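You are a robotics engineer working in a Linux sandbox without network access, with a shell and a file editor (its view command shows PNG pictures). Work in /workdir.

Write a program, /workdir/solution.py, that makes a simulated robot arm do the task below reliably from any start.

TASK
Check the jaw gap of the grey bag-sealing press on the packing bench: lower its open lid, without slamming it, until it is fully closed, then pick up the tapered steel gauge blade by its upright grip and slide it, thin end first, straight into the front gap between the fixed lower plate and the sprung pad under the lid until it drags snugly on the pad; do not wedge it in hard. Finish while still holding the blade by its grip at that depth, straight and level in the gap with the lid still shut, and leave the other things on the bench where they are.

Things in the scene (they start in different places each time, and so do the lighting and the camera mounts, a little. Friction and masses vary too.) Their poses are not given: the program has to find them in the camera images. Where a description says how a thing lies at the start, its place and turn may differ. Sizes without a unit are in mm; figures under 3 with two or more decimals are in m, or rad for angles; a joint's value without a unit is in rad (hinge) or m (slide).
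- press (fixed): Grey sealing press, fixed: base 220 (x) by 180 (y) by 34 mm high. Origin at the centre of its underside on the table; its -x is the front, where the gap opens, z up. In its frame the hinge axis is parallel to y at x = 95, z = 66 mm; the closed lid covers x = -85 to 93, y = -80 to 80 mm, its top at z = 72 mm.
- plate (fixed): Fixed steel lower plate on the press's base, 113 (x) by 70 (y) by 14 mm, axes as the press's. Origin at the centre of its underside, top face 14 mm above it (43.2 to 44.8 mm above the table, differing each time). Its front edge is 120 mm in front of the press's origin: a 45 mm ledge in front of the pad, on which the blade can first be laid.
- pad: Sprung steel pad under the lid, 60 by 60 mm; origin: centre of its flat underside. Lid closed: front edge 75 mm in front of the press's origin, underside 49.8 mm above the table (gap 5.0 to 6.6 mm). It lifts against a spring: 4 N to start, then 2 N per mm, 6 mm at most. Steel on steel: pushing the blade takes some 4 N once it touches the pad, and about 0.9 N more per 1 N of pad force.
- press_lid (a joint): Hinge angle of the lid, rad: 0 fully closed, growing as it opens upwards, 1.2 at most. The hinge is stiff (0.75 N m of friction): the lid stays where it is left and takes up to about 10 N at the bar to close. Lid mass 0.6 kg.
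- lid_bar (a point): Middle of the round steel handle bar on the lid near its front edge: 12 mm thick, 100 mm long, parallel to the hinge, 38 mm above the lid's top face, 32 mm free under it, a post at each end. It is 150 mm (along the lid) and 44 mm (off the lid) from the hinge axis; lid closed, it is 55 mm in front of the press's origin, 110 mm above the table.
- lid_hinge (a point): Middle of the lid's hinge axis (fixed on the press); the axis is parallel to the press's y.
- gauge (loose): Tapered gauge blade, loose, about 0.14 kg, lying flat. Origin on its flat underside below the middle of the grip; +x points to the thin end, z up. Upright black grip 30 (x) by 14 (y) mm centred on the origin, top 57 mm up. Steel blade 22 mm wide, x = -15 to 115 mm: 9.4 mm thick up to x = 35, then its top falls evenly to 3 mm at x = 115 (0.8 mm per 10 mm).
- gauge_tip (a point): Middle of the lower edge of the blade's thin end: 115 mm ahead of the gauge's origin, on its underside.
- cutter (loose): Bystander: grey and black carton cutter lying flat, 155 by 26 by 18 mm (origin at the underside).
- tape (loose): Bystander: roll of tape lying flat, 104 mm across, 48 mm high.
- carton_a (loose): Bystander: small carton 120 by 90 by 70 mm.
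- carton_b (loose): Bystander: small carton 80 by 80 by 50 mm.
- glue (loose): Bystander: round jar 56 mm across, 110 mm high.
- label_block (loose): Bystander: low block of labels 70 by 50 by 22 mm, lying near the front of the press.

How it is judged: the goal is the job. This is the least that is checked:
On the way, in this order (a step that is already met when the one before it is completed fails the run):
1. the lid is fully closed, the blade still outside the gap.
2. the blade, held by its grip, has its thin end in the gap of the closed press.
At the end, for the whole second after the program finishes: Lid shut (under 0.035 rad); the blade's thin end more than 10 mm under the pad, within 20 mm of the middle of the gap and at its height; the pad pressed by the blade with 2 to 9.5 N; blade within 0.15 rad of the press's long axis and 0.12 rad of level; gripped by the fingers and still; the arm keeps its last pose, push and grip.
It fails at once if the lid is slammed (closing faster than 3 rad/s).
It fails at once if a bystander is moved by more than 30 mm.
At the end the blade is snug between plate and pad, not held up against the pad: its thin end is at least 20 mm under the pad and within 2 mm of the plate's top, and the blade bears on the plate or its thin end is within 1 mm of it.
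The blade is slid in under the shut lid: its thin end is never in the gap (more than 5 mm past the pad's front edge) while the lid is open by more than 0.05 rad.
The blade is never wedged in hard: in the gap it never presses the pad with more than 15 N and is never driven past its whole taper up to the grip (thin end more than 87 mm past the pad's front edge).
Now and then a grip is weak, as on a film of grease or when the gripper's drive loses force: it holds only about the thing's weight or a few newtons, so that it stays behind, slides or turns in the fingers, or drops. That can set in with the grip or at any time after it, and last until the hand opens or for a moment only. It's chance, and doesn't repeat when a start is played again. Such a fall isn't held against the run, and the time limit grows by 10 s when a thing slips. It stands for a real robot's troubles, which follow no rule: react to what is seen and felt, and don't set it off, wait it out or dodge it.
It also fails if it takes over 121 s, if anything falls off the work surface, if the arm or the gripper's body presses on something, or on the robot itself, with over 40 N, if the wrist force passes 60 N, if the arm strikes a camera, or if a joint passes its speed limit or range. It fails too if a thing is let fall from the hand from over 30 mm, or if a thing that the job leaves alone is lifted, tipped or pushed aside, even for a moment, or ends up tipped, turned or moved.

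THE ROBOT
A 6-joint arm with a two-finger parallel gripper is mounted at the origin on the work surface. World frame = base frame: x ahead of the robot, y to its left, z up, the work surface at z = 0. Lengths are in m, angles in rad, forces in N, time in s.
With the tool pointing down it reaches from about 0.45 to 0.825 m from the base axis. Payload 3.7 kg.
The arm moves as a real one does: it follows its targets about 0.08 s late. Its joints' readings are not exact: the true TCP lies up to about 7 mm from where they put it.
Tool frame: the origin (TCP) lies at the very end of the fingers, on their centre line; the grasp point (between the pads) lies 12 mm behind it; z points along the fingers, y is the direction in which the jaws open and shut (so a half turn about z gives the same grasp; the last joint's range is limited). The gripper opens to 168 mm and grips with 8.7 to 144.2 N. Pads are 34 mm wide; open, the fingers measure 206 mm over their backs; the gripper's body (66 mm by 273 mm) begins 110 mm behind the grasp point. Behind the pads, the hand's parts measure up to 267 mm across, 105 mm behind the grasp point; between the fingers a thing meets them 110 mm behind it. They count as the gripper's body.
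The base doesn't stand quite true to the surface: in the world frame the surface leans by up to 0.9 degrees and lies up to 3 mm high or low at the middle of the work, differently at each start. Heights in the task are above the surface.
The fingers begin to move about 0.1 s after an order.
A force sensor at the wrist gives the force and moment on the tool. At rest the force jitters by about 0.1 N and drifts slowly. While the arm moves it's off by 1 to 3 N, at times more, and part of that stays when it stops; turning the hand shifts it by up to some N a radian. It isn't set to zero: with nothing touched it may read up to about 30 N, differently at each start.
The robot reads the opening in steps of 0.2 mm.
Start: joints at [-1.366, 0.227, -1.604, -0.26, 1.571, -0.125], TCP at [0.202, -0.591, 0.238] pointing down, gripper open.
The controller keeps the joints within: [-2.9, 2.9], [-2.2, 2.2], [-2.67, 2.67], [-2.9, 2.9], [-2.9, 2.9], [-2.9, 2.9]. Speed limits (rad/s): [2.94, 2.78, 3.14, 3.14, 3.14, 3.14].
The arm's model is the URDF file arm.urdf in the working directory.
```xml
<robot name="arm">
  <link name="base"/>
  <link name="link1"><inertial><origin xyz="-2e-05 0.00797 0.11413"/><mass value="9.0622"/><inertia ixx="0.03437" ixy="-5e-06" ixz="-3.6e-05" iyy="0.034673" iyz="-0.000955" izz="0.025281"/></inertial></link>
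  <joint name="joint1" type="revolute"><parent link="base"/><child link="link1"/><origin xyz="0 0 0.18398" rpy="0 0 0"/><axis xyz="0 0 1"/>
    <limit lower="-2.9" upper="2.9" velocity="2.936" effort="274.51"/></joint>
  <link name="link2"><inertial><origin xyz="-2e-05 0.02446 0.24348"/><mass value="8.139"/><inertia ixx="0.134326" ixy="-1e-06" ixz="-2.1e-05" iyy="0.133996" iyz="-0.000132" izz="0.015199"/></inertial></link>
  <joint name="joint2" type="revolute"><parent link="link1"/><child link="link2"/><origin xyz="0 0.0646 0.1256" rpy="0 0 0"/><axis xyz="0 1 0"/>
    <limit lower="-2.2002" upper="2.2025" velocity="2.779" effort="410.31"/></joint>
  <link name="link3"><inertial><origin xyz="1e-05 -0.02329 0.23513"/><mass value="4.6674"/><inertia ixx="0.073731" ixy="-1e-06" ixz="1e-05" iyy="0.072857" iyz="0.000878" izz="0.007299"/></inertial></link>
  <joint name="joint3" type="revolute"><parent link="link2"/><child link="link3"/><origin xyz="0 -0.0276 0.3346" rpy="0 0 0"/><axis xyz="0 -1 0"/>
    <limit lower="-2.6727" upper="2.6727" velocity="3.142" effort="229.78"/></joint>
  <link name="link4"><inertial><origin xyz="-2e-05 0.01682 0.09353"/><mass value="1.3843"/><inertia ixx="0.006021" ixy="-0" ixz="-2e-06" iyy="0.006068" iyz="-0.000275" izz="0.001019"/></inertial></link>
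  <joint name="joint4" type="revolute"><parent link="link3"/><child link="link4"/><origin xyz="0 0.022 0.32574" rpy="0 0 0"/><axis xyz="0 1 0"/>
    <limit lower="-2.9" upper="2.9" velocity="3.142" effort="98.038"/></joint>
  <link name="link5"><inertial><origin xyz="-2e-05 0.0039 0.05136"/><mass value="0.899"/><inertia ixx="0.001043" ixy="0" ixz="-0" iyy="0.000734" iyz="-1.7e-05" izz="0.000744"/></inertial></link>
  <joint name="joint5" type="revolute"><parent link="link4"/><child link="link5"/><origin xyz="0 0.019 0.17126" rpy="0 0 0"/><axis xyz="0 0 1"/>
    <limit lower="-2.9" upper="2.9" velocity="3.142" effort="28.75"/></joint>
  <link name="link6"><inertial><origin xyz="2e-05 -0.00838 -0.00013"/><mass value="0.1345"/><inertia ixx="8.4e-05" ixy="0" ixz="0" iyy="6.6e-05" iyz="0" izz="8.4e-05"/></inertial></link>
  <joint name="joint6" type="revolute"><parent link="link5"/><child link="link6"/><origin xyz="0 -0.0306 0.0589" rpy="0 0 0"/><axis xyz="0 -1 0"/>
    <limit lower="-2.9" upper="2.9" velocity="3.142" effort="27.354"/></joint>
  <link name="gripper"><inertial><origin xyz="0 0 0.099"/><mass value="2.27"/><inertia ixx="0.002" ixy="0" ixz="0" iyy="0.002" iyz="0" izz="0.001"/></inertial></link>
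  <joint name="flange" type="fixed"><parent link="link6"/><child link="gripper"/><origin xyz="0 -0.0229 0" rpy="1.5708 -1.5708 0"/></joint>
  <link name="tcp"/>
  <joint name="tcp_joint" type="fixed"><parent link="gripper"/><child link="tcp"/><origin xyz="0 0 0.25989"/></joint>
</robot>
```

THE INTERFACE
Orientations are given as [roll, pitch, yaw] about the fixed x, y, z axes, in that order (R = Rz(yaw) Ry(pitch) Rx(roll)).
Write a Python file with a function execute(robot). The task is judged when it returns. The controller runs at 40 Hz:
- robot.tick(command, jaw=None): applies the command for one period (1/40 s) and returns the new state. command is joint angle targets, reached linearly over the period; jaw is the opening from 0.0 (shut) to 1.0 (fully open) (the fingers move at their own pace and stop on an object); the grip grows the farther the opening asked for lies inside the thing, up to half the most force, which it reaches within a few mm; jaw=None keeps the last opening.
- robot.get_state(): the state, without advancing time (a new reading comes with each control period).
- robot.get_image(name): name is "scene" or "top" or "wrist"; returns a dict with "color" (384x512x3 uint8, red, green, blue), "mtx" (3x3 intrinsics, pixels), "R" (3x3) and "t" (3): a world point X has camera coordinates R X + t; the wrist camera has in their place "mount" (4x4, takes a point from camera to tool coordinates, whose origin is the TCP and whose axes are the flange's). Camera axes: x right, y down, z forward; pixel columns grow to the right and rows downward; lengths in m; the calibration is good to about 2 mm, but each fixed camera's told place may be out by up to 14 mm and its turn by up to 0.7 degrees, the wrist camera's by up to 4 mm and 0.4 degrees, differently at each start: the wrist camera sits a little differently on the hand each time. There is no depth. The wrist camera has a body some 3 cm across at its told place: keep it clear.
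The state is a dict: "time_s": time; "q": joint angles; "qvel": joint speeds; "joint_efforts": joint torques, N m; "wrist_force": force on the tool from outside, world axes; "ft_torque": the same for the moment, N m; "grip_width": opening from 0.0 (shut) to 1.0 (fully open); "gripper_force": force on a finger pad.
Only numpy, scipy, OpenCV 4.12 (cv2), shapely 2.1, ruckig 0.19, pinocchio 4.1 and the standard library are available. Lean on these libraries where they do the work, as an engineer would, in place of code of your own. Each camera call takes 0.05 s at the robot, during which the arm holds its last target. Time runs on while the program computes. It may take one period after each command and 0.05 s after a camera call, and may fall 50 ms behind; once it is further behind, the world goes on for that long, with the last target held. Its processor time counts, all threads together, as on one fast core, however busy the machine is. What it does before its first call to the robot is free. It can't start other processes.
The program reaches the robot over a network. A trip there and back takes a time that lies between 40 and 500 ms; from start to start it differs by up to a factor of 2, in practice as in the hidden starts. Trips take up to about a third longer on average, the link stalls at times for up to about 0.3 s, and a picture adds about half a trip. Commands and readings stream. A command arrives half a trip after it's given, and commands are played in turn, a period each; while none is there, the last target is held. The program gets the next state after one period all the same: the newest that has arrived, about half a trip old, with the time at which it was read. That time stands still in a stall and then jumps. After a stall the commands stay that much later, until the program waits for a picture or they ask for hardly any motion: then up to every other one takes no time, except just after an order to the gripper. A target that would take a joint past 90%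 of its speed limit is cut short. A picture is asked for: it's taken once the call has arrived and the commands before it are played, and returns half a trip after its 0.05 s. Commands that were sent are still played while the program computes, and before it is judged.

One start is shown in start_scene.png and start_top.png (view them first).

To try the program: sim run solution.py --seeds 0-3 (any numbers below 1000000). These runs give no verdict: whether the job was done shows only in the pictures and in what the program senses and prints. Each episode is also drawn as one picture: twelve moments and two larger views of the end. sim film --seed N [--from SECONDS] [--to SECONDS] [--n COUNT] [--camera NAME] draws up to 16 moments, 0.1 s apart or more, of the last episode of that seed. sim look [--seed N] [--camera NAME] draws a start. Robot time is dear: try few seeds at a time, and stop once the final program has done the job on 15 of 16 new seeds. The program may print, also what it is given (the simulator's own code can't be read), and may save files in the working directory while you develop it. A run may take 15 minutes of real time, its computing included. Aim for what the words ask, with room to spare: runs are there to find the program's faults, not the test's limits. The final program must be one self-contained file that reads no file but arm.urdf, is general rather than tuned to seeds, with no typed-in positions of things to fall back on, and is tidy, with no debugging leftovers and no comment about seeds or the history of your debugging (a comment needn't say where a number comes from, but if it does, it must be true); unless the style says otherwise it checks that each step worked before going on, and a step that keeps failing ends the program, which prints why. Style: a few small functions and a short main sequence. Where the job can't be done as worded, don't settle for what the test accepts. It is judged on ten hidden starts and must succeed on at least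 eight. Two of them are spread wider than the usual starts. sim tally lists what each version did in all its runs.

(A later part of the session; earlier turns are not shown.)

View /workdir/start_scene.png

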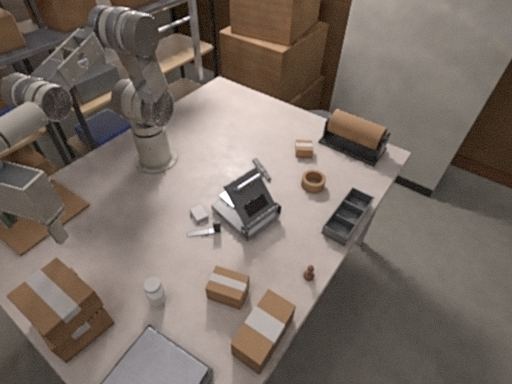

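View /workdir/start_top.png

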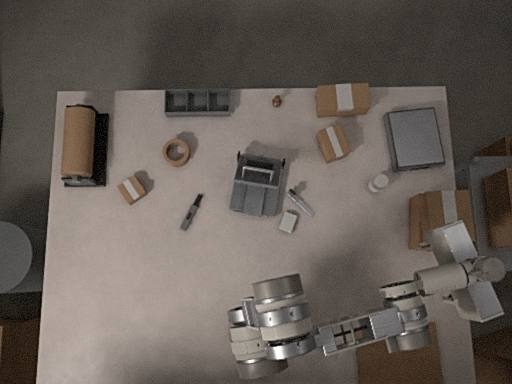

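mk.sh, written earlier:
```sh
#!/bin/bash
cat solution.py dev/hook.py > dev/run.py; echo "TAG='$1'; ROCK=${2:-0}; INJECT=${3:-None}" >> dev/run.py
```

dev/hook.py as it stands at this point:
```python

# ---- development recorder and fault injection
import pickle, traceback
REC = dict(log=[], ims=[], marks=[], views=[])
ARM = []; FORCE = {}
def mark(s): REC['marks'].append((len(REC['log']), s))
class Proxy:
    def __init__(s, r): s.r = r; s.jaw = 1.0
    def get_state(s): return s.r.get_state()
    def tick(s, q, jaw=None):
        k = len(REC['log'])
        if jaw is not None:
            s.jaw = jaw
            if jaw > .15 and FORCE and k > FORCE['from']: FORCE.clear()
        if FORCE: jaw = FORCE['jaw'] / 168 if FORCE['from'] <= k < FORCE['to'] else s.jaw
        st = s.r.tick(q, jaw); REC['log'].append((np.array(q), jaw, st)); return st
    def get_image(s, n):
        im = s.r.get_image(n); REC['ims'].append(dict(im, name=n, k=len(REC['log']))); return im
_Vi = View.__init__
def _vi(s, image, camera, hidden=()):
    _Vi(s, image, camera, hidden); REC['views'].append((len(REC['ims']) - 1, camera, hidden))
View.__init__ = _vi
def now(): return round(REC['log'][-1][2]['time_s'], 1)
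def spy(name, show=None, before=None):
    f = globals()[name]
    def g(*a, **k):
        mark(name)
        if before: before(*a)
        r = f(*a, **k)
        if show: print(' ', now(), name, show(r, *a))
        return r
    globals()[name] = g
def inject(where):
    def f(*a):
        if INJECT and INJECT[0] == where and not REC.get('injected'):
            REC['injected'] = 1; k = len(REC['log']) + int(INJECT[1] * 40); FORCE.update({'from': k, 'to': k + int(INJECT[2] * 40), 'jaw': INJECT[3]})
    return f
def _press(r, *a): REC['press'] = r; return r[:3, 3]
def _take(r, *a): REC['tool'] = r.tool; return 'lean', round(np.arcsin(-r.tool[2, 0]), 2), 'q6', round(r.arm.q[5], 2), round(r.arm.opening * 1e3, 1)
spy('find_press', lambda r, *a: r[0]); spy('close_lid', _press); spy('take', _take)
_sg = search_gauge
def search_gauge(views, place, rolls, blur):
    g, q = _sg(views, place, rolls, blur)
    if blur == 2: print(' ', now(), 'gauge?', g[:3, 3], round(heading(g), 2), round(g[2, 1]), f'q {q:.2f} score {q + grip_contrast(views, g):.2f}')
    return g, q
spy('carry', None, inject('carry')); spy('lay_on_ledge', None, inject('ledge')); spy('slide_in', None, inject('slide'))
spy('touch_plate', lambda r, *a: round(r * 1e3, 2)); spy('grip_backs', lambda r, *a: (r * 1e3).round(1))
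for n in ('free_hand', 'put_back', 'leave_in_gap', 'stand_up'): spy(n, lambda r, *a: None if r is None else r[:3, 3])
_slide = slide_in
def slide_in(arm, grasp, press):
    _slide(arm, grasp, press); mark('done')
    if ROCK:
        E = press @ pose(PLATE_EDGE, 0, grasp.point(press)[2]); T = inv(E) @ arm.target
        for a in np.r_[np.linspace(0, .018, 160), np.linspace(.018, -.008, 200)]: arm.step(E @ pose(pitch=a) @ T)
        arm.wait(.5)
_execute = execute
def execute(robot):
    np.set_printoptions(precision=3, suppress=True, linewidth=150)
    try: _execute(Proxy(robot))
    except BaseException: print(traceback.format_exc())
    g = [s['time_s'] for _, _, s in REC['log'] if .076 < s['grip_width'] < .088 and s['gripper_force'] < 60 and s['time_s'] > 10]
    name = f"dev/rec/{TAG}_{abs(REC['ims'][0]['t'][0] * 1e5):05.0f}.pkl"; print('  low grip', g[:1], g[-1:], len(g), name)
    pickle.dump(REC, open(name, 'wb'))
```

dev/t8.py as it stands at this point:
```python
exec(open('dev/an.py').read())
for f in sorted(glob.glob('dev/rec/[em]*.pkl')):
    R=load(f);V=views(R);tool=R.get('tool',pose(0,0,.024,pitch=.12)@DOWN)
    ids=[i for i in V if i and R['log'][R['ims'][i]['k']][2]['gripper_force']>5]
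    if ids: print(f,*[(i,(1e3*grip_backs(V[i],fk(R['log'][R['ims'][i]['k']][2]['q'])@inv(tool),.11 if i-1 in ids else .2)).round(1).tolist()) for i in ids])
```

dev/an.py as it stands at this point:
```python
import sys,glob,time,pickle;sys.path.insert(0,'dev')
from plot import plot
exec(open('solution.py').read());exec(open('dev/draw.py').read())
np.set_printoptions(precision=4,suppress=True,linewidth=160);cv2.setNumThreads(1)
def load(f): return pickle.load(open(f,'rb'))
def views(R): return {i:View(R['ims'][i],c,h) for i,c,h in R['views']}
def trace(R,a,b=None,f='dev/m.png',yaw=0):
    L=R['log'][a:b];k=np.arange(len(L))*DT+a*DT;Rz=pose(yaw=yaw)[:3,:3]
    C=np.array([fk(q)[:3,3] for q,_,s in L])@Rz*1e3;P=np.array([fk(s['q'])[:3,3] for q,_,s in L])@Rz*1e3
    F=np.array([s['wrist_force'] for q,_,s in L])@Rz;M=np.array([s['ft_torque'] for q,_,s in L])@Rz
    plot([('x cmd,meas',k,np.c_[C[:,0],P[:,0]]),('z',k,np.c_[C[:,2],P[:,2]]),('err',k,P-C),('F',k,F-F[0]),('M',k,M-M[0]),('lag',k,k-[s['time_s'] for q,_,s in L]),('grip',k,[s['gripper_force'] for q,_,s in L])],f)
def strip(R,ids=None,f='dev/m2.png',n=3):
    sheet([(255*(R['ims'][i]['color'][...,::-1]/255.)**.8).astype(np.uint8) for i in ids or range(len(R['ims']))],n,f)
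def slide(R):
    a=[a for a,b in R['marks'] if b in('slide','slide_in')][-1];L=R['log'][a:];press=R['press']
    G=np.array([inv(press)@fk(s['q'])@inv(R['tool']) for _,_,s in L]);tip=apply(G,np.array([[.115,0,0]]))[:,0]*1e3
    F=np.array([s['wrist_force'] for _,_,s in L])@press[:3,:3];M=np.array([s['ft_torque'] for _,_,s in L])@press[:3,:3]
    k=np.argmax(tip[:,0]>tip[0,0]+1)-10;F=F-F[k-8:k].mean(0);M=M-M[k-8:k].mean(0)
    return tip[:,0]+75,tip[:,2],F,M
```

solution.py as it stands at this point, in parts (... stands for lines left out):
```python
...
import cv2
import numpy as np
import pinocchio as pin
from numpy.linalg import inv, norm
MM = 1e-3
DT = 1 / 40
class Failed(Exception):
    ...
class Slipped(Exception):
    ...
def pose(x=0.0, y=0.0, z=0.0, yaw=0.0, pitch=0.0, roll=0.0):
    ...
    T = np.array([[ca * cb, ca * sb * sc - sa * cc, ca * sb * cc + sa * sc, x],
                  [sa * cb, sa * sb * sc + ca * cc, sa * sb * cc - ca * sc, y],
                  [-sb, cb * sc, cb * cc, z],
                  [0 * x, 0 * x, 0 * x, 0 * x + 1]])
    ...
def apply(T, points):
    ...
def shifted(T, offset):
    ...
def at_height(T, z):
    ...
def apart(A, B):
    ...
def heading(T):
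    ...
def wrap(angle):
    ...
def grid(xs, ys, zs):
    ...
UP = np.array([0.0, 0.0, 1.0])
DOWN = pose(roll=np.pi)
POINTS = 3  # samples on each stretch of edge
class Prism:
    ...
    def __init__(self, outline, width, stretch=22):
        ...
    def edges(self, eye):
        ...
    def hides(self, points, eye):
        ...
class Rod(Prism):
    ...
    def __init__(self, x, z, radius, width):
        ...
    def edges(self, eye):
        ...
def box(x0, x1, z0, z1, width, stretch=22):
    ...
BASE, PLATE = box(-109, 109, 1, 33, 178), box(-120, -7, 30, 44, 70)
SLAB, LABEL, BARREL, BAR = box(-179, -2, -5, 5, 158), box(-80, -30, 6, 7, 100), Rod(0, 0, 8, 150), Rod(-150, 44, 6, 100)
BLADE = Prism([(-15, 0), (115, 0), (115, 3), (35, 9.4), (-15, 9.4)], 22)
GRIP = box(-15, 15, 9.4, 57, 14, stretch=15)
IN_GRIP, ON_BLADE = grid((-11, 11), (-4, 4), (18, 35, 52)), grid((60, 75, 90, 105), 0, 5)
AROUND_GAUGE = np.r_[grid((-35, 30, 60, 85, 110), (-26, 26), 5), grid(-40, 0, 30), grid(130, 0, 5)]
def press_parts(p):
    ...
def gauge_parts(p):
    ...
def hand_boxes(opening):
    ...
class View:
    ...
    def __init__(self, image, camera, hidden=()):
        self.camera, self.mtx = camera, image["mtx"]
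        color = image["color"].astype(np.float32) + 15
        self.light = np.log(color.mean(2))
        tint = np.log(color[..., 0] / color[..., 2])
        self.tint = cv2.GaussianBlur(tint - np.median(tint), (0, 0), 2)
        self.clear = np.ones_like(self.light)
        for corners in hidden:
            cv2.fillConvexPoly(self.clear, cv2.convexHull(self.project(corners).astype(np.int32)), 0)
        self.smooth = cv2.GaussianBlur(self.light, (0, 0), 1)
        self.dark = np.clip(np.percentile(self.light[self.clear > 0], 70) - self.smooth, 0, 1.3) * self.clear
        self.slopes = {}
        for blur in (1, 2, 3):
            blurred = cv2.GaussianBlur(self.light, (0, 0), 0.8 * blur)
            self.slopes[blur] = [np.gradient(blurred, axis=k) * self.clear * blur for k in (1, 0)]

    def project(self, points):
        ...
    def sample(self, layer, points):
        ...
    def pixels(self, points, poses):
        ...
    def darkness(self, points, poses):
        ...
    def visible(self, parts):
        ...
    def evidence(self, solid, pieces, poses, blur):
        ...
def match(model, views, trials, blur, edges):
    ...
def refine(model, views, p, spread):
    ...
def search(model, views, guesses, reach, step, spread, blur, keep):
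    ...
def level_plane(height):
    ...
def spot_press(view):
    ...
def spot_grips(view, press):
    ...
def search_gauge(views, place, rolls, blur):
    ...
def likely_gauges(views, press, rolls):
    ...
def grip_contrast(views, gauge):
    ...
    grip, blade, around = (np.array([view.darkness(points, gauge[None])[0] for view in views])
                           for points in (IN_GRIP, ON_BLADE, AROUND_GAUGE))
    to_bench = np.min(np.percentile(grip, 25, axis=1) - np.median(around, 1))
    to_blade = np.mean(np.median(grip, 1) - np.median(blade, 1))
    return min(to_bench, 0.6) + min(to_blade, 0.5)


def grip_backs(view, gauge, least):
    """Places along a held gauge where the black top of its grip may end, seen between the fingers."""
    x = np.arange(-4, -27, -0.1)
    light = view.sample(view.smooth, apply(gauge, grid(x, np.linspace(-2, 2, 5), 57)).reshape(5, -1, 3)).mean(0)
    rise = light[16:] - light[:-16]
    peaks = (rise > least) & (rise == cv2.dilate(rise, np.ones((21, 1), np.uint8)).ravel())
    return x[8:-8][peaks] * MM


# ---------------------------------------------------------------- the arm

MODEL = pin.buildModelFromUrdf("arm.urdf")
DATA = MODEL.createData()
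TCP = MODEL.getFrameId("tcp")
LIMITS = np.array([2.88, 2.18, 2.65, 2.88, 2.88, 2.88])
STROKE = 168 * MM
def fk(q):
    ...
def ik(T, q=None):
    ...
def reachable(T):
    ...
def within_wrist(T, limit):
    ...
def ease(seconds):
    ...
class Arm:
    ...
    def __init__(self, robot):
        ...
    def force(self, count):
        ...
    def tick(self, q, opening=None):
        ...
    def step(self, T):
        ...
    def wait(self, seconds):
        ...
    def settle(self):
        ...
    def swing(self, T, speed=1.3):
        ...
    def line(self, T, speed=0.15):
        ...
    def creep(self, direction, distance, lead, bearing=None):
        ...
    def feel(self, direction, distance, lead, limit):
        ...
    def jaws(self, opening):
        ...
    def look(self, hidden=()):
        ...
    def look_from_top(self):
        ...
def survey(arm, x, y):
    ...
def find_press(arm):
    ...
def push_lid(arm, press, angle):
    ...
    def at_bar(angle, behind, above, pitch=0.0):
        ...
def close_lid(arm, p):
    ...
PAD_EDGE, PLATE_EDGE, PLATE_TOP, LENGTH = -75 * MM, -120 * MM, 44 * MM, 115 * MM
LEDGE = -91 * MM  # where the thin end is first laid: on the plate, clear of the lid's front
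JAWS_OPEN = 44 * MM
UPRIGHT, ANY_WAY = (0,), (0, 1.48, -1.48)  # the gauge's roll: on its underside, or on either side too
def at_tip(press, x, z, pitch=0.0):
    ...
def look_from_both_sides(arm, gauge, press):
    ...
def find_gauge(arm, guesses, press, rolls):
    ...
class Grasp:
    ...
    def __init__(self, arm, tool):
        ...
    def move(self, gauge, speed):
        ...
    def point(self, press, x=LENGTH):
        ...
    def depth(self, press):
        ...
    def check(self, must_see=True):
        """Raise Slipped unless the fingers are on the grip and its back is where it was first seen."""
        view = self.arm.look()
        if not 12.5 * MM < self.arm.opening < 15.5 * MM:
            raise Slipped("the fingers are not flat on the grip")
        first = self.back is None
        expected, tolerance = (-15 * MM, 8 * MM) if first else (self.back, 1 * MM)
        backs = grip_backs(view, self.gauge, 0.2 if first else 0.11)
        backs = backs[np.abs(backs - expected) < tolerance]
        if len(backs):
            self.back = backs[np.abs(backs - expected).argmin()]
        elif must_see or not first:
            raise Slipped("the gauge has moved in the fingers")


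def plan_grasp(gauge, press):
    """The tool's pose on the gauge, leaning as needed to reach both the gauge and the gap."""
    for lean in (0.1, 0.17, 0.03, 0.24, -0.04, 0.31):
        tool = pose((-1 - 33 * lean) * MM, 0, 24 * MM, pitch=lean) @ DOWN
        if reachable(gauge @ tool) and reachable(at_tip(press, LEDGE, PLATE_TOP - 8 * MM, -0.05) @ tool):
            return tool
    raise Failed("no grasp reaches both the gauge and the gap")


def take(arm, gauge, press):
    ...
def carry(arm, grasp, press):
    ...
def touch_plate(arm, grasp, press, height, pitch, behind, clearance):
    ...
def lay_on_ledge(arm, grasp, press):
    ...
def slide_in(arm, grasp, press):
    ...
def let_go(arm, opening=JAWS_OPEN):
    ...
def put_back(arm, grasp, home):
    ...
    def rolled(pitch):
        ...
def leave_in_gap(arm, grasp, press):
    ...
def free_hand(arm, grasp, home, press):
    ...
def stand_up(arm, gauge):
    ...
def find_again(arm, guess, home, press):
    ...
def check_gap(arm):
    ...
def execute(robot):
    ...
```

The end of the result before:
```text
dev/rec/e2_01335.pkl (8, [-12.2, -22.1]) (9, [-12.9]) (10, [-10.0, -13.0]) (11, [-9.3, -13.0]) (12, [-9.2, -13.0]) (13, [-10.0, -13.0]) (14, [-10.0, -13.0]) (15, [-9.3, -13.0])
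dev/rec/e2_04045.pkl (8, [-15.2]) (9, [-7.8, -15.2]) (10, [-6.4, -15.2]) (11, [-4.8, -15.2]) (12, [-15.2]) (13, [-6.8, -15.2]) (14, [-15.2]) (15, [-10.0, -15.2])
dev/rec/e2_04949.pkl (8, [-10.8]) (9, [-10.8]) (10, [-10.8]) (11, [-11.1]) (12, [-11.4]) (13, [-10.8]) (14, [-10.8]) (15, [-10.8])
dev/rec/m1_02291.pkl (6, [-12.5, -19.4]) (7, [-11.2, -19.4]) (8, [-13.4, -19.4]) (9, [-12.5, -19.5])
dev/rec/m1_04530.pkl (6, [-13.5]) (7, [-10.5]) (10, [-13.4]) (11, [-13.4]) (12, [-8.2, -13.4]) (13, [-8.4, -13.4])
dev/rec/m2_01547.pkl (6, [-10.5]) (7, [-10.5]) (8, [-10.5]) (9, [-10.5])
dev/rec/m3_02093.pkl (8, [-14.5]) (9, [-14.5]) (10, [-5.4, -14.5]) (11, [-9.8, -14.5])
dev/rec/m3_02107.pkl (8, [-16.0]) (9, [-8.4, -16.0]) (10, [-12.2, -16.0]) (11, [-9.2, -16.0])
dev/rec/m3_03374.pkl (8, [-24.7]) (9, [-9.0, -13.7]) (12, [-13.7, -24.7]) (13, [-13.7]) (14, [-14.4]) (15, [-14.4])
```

```bash
cd /workdir; python3 - <<'E'
s=open('solution.py').read()
a=s.index("def grip_backs");b=s.index("# ---------------------------------------------------------------- the arm")
s=s[:a]+'''def grip_back(view, gauge, near, reach, least):
    """Where near `near` the black top of a held gauge's grip ends, seen between the fingers, or None."""
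    x = np.arange(-4, -27, -0.1)
    strip = apply(gauge, grid(x, np.linspace(-2.5, 2.5, 7), 57)).reshape(7, -1, 3)
    level = np.exp(view.sample(view.smooth, strip) - view.bench).mean(0)
    x, rise = x[8:-8] * MM, level[16:] - level[:-16]
    rise *= (rise == cv2.dilate(rise, np.ones((21, 1), np.uint8)).ravel()) & (np.abs(x - near) < reach)
    return x[rise.argmax()] if rise.max() > least else None


'''+s[b:]
s=s.replace("""        self.dark = np.clip(np.percentile(self.light[self.clear > 0], 70) - self.smooth, 0, 1.3) * self.clear
""","""        self.bench = np.percentile(self.light[self.clear > 0], 70)
        self.dark = np.clip(self.bench - self.smooth, 0, 1.3) * self.clear
""")
a=s.index("        first = self.back is None");b=s.index("def plan_grasp")
s=s[:a]+'''        if self.back is None:
            self.back = grip_back(view, self.gauge, -15 * MM, 8 * MM, least=0.1)
        else:
            self.back, must_see = grip_back(view, self.gauge, self.back, 1 * MM, least=0.05), True
        if must_see and self.back is None:
            raise Slipped("the gauge has moved in the fingers")


'''+s[b:]
s=s.replace('''its back is where it was first seen."""''','''its back is where it was last seen.

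        A dark thing behind the grip can keep its back from showing at first.
        """''')
open('solution.py','w').write(s)
s=open('dev/hook.py').read()
s=s.replace("spy('grip_backs', lambda r, *a: (r * 1e3).round(1))","spy('grip_back', lambda r, *a: r and round(r * 1e3, 1))")
open('dev/hook.py','w').write(s)
E
cat > dev/t8.py <<'E'
exec(open('dev/an.py').read())
for f in sorted(glob.glob('dev/rec/[em]*.pkl')):
    R=load(f);V=views(R);tool=R.get('tool',pose(0,0,.024,pitch=.12)@DOWN)
    ids=[i for i in V if i and R['log'][R['ims'][i]['k']][2]['gripper_force']>5];o=[];b=None
    for i in ids:
        G=fk(R['log'][R['ims'][i]['k']][2]['q'])@inv(tool)
        b=grip_back(V[i],G,b,.001,.05) if i-1 in ids and b else grip_back(V[i],G,-.015,.008,.1)
        o.append((i,b and round(float(b*1e3),1),sum(grip_back(V[i],G,x,.001,.05) is not None for x in np.arange(-.0061,-.026,-.002))))
    if ids: print(f,*o)
E
python3 dev/t8.py; dev/mk.sh r1 1; sim run dev/run.py --seeds 4,12,8,10
```

```text
dev/rec/e2_01335.pkl (8, -22.8, 2) (9, None, 1) (10, -13.6, 1) (11, -13.6, 2) (12, -13.6, 2) (13, -13.6, 1) (14, -13.6, 1) (15, -13.6, 2)
dev/rec/e2_04045.pkl (8, -15.9, 1) (9, -15.9, 1) (10, -15.9, 1) (11, -15.9, 1) (12, -15.9, 1) (13, -15.9, 1) (14, -15.9, 1) (15, -15.9, 1)
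dev/rec/e2_04949.pkl (8, -11.4, 1) (9, -11.4, 1) (10, -11.4, 1) (11, -11.4, 1) (12, -11.4, 1) (13, -11.4, 1) (14, -11.4, 1) (15, -11.4, 1)
dev/rec/m1_02291.pkl (6, -20.1, 2) (7, -20.1, 1) (8, -20.1, 2) (9, -20.1, 2)
dev/rec/m1_04530.pkl (6, -14.1, 1) (7, None, 1) (10, -14.1, 1) (11, -14.0, 1) (12, -14.1, 1) (13, -14.1, 1)
dev/rec/m2_01547.pkl (6, -10.8, 1) (7, -10.8, 1) (8, -11.0, 1) (9, -11.0, 1)
dev/rec/m3_02093.pkl (8, -15.2, 1) (9, -15.2, 1) (10, -15.2, 1) (11, -15.2, 1)
dev/rec/m3_02107.pkl (8, -16.7, 1) (9, -16.8, 1) (10, -16.8, 1) (11, -16.8, 1)
dev/rec/m3_03374.pkl (8, None, 2) (9, None, 1) (12, -13.7, 2) (13, -13.7, 1) (14, -14.5, 1) (15, -14.5, 1)
seed 4: ran (76.92 s, 6.98 s of it while the program computed)
  peaks (forces smoothed over 0.04 s; joint_speed as a share of its limit): {'wrist_N': 23.55, 'joint_speed': 0.59}
  printed:
      7.2 find_press [ 0.633 -0.031 -0.003 -0.246  0.826]
      23.0 close_lid [ 0.633 -0.033 -0.002]
      33.4 gauge? [ 0.492  0.276 -0.002] -1.91 0 q 0.60 score 1.69
      37.7 take ('lean', np.float64(0.1), 'q6', np.float64(2.25), 13.9)
      38.2 grip_back -13.4
      39.6 grip_back -13.4
      44.1 grip_back -13.5
      50.7 touch_plate 42.13
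      53.5 touch_plate 42.79
      57.0 touch_plate 42.15
      66.0 grip_back -13.4
    snug: the thin end is 36 mm under the pad, drag 2.0 N
      low grip [] [] 0 dev/rec/r1_01065.pkl
seed 12: ran (38.2 s, 5.67 s of it while the program computed)
  peaks (forces smoothed over 0.04 s; joint_speed as a share of its limit): {'wrist_N': 28.4, 'joint_speed': 0.62}
  printed:
      7.0 find_press [ 0.557  0.189  0.002 -0.188  0.8  ]
      26.4 close_lid [ 0.557  0.188 -0.004]
      36.3 gauge? [ 0.389  0.097 -0.004] 2.64 0 q 0.43 score 1.35
    stopped: no grasp reaches both the gauge and the gap
      low grip [] [] 0 dev/rec/r1_04202.pkl
seed 8: ran (75.44 s, 6.89 s of it while the program computed)
  peaks (forces smoothed over 0.04 s; joint_speed as a share of its limit): {'wrist_N': 23.18, 'joint_speed': 0.49}
  printed:
      6.7 find_press [ 0.581  0.077 -0.003  0.166  0.539]
      22.2 close_lid [ 0.581  0.076 -0.005]
      31.8 gauge? [ 0.458  0.212 -0.005] 1.33 0 q 0.61 score 1.71
      36.5 take ('lean', np.float64(0.17), 'q6', np.float64(-0.97), 13.6)
      36.9 grip_back -15.3
      38.3 grip_back -15.3
      41.7 grip_back -15.3
      47.7 touch_plate 43.13
      50.8 touch_plate 43.17
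      53.9 touch_plate 43.2
      64.4 grip_back -15.3
    snug: the thin end is 44 mm under the pad, drag 1.8 N
      low grip [32.5083] [32.5083] 1 dev/rec/r1_01946.pkl
seed 10: ran (72.78 s, 5.17 s of it while the program computed)
  peaks (forces smoothed over 0.04 s; joint_speed as a share of its limit): {'wrist_N': 23.14, 'joint_speed': 0.51}
  printed:
      7.1 find_press [ 0.628 -0.015 -0.008 -0.207  0.697]
      20.9 close_lid [ 0.631 -0.016 -0.003]
      29.7 gauge? [ 0.463 -0.3   -0.003] 0.52 0 q 0.65 score 1.75
      34.0 take ('lean', np.float64(0.1), 'q6', np.float64(-1.19), 13.6)
      34.5 grip_back -11.8
      36.0 grip_back -11.8
      39.6 grip_back -11.8
      45.3 touch_plate 44.56
      48.6 touch_plate 44.74
      52.2 touch_plate 44.56
      61.8 grip_back -11.8
    snug: the thin end is 38 mm under the pad, drag 2.2 N
      low grip [33.8083] [33.8083] 1 dev/rec/r1_00937.pkl
seed 4 drawn, picture: /workdir/pics/film_28_4.png
seed 8 drawn, picture: /workdir/pics/film_28_8.png
seed 10 drawn, picture: /workdir/pics/film_28_10.png
seed 12 drawn, picture: /workdir/pics/film_28_12.png
4 run
```

```bash
cd /workdir; python3 -c "
exec(open('dev/an.py').read())
P=[]
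for n in ('r1_01065','r1_01946','r1_00937'):
  R=load(f'dev/rec/{n}.pkl');a=[a for a,b in R['marks'] if b=='done'][0];d,z,F,M=slide(R);m=len(R['log'])-a
  G=np.array([inv(R['press'])@fk(s['q'])@inv(R['tool']) for _,_,s in R['log'][a:]]);pit=-G[:,2,0];pit-=pit[0]
  P+=[('F, My/.28',d[:-m],np.c_[F,M[:,1]/.28][:-m]),('rock mrad: Fx, My/.28+Fx, Fz',pit*1e3,np.c_[F[:,0],M[:,1]/.28+F[:,0],F[:,2]][-m:])]
plot(P,H=240)
R=load('dev/rec/r1_04202.pkl');V=views(R);press=R['press']
g,q=search_gauge([V[4],V[5]],(.389,.097,-.004),UPRIGHT,2)
sheet([draw(R['ims'][i],V[i],[(BLADE,g),(GRIP,g)]) for i in (4,5,1)],3,'dev/m2.png')
"
```

View /workdir/dev/m.png

View /workdir/dev/m2.png

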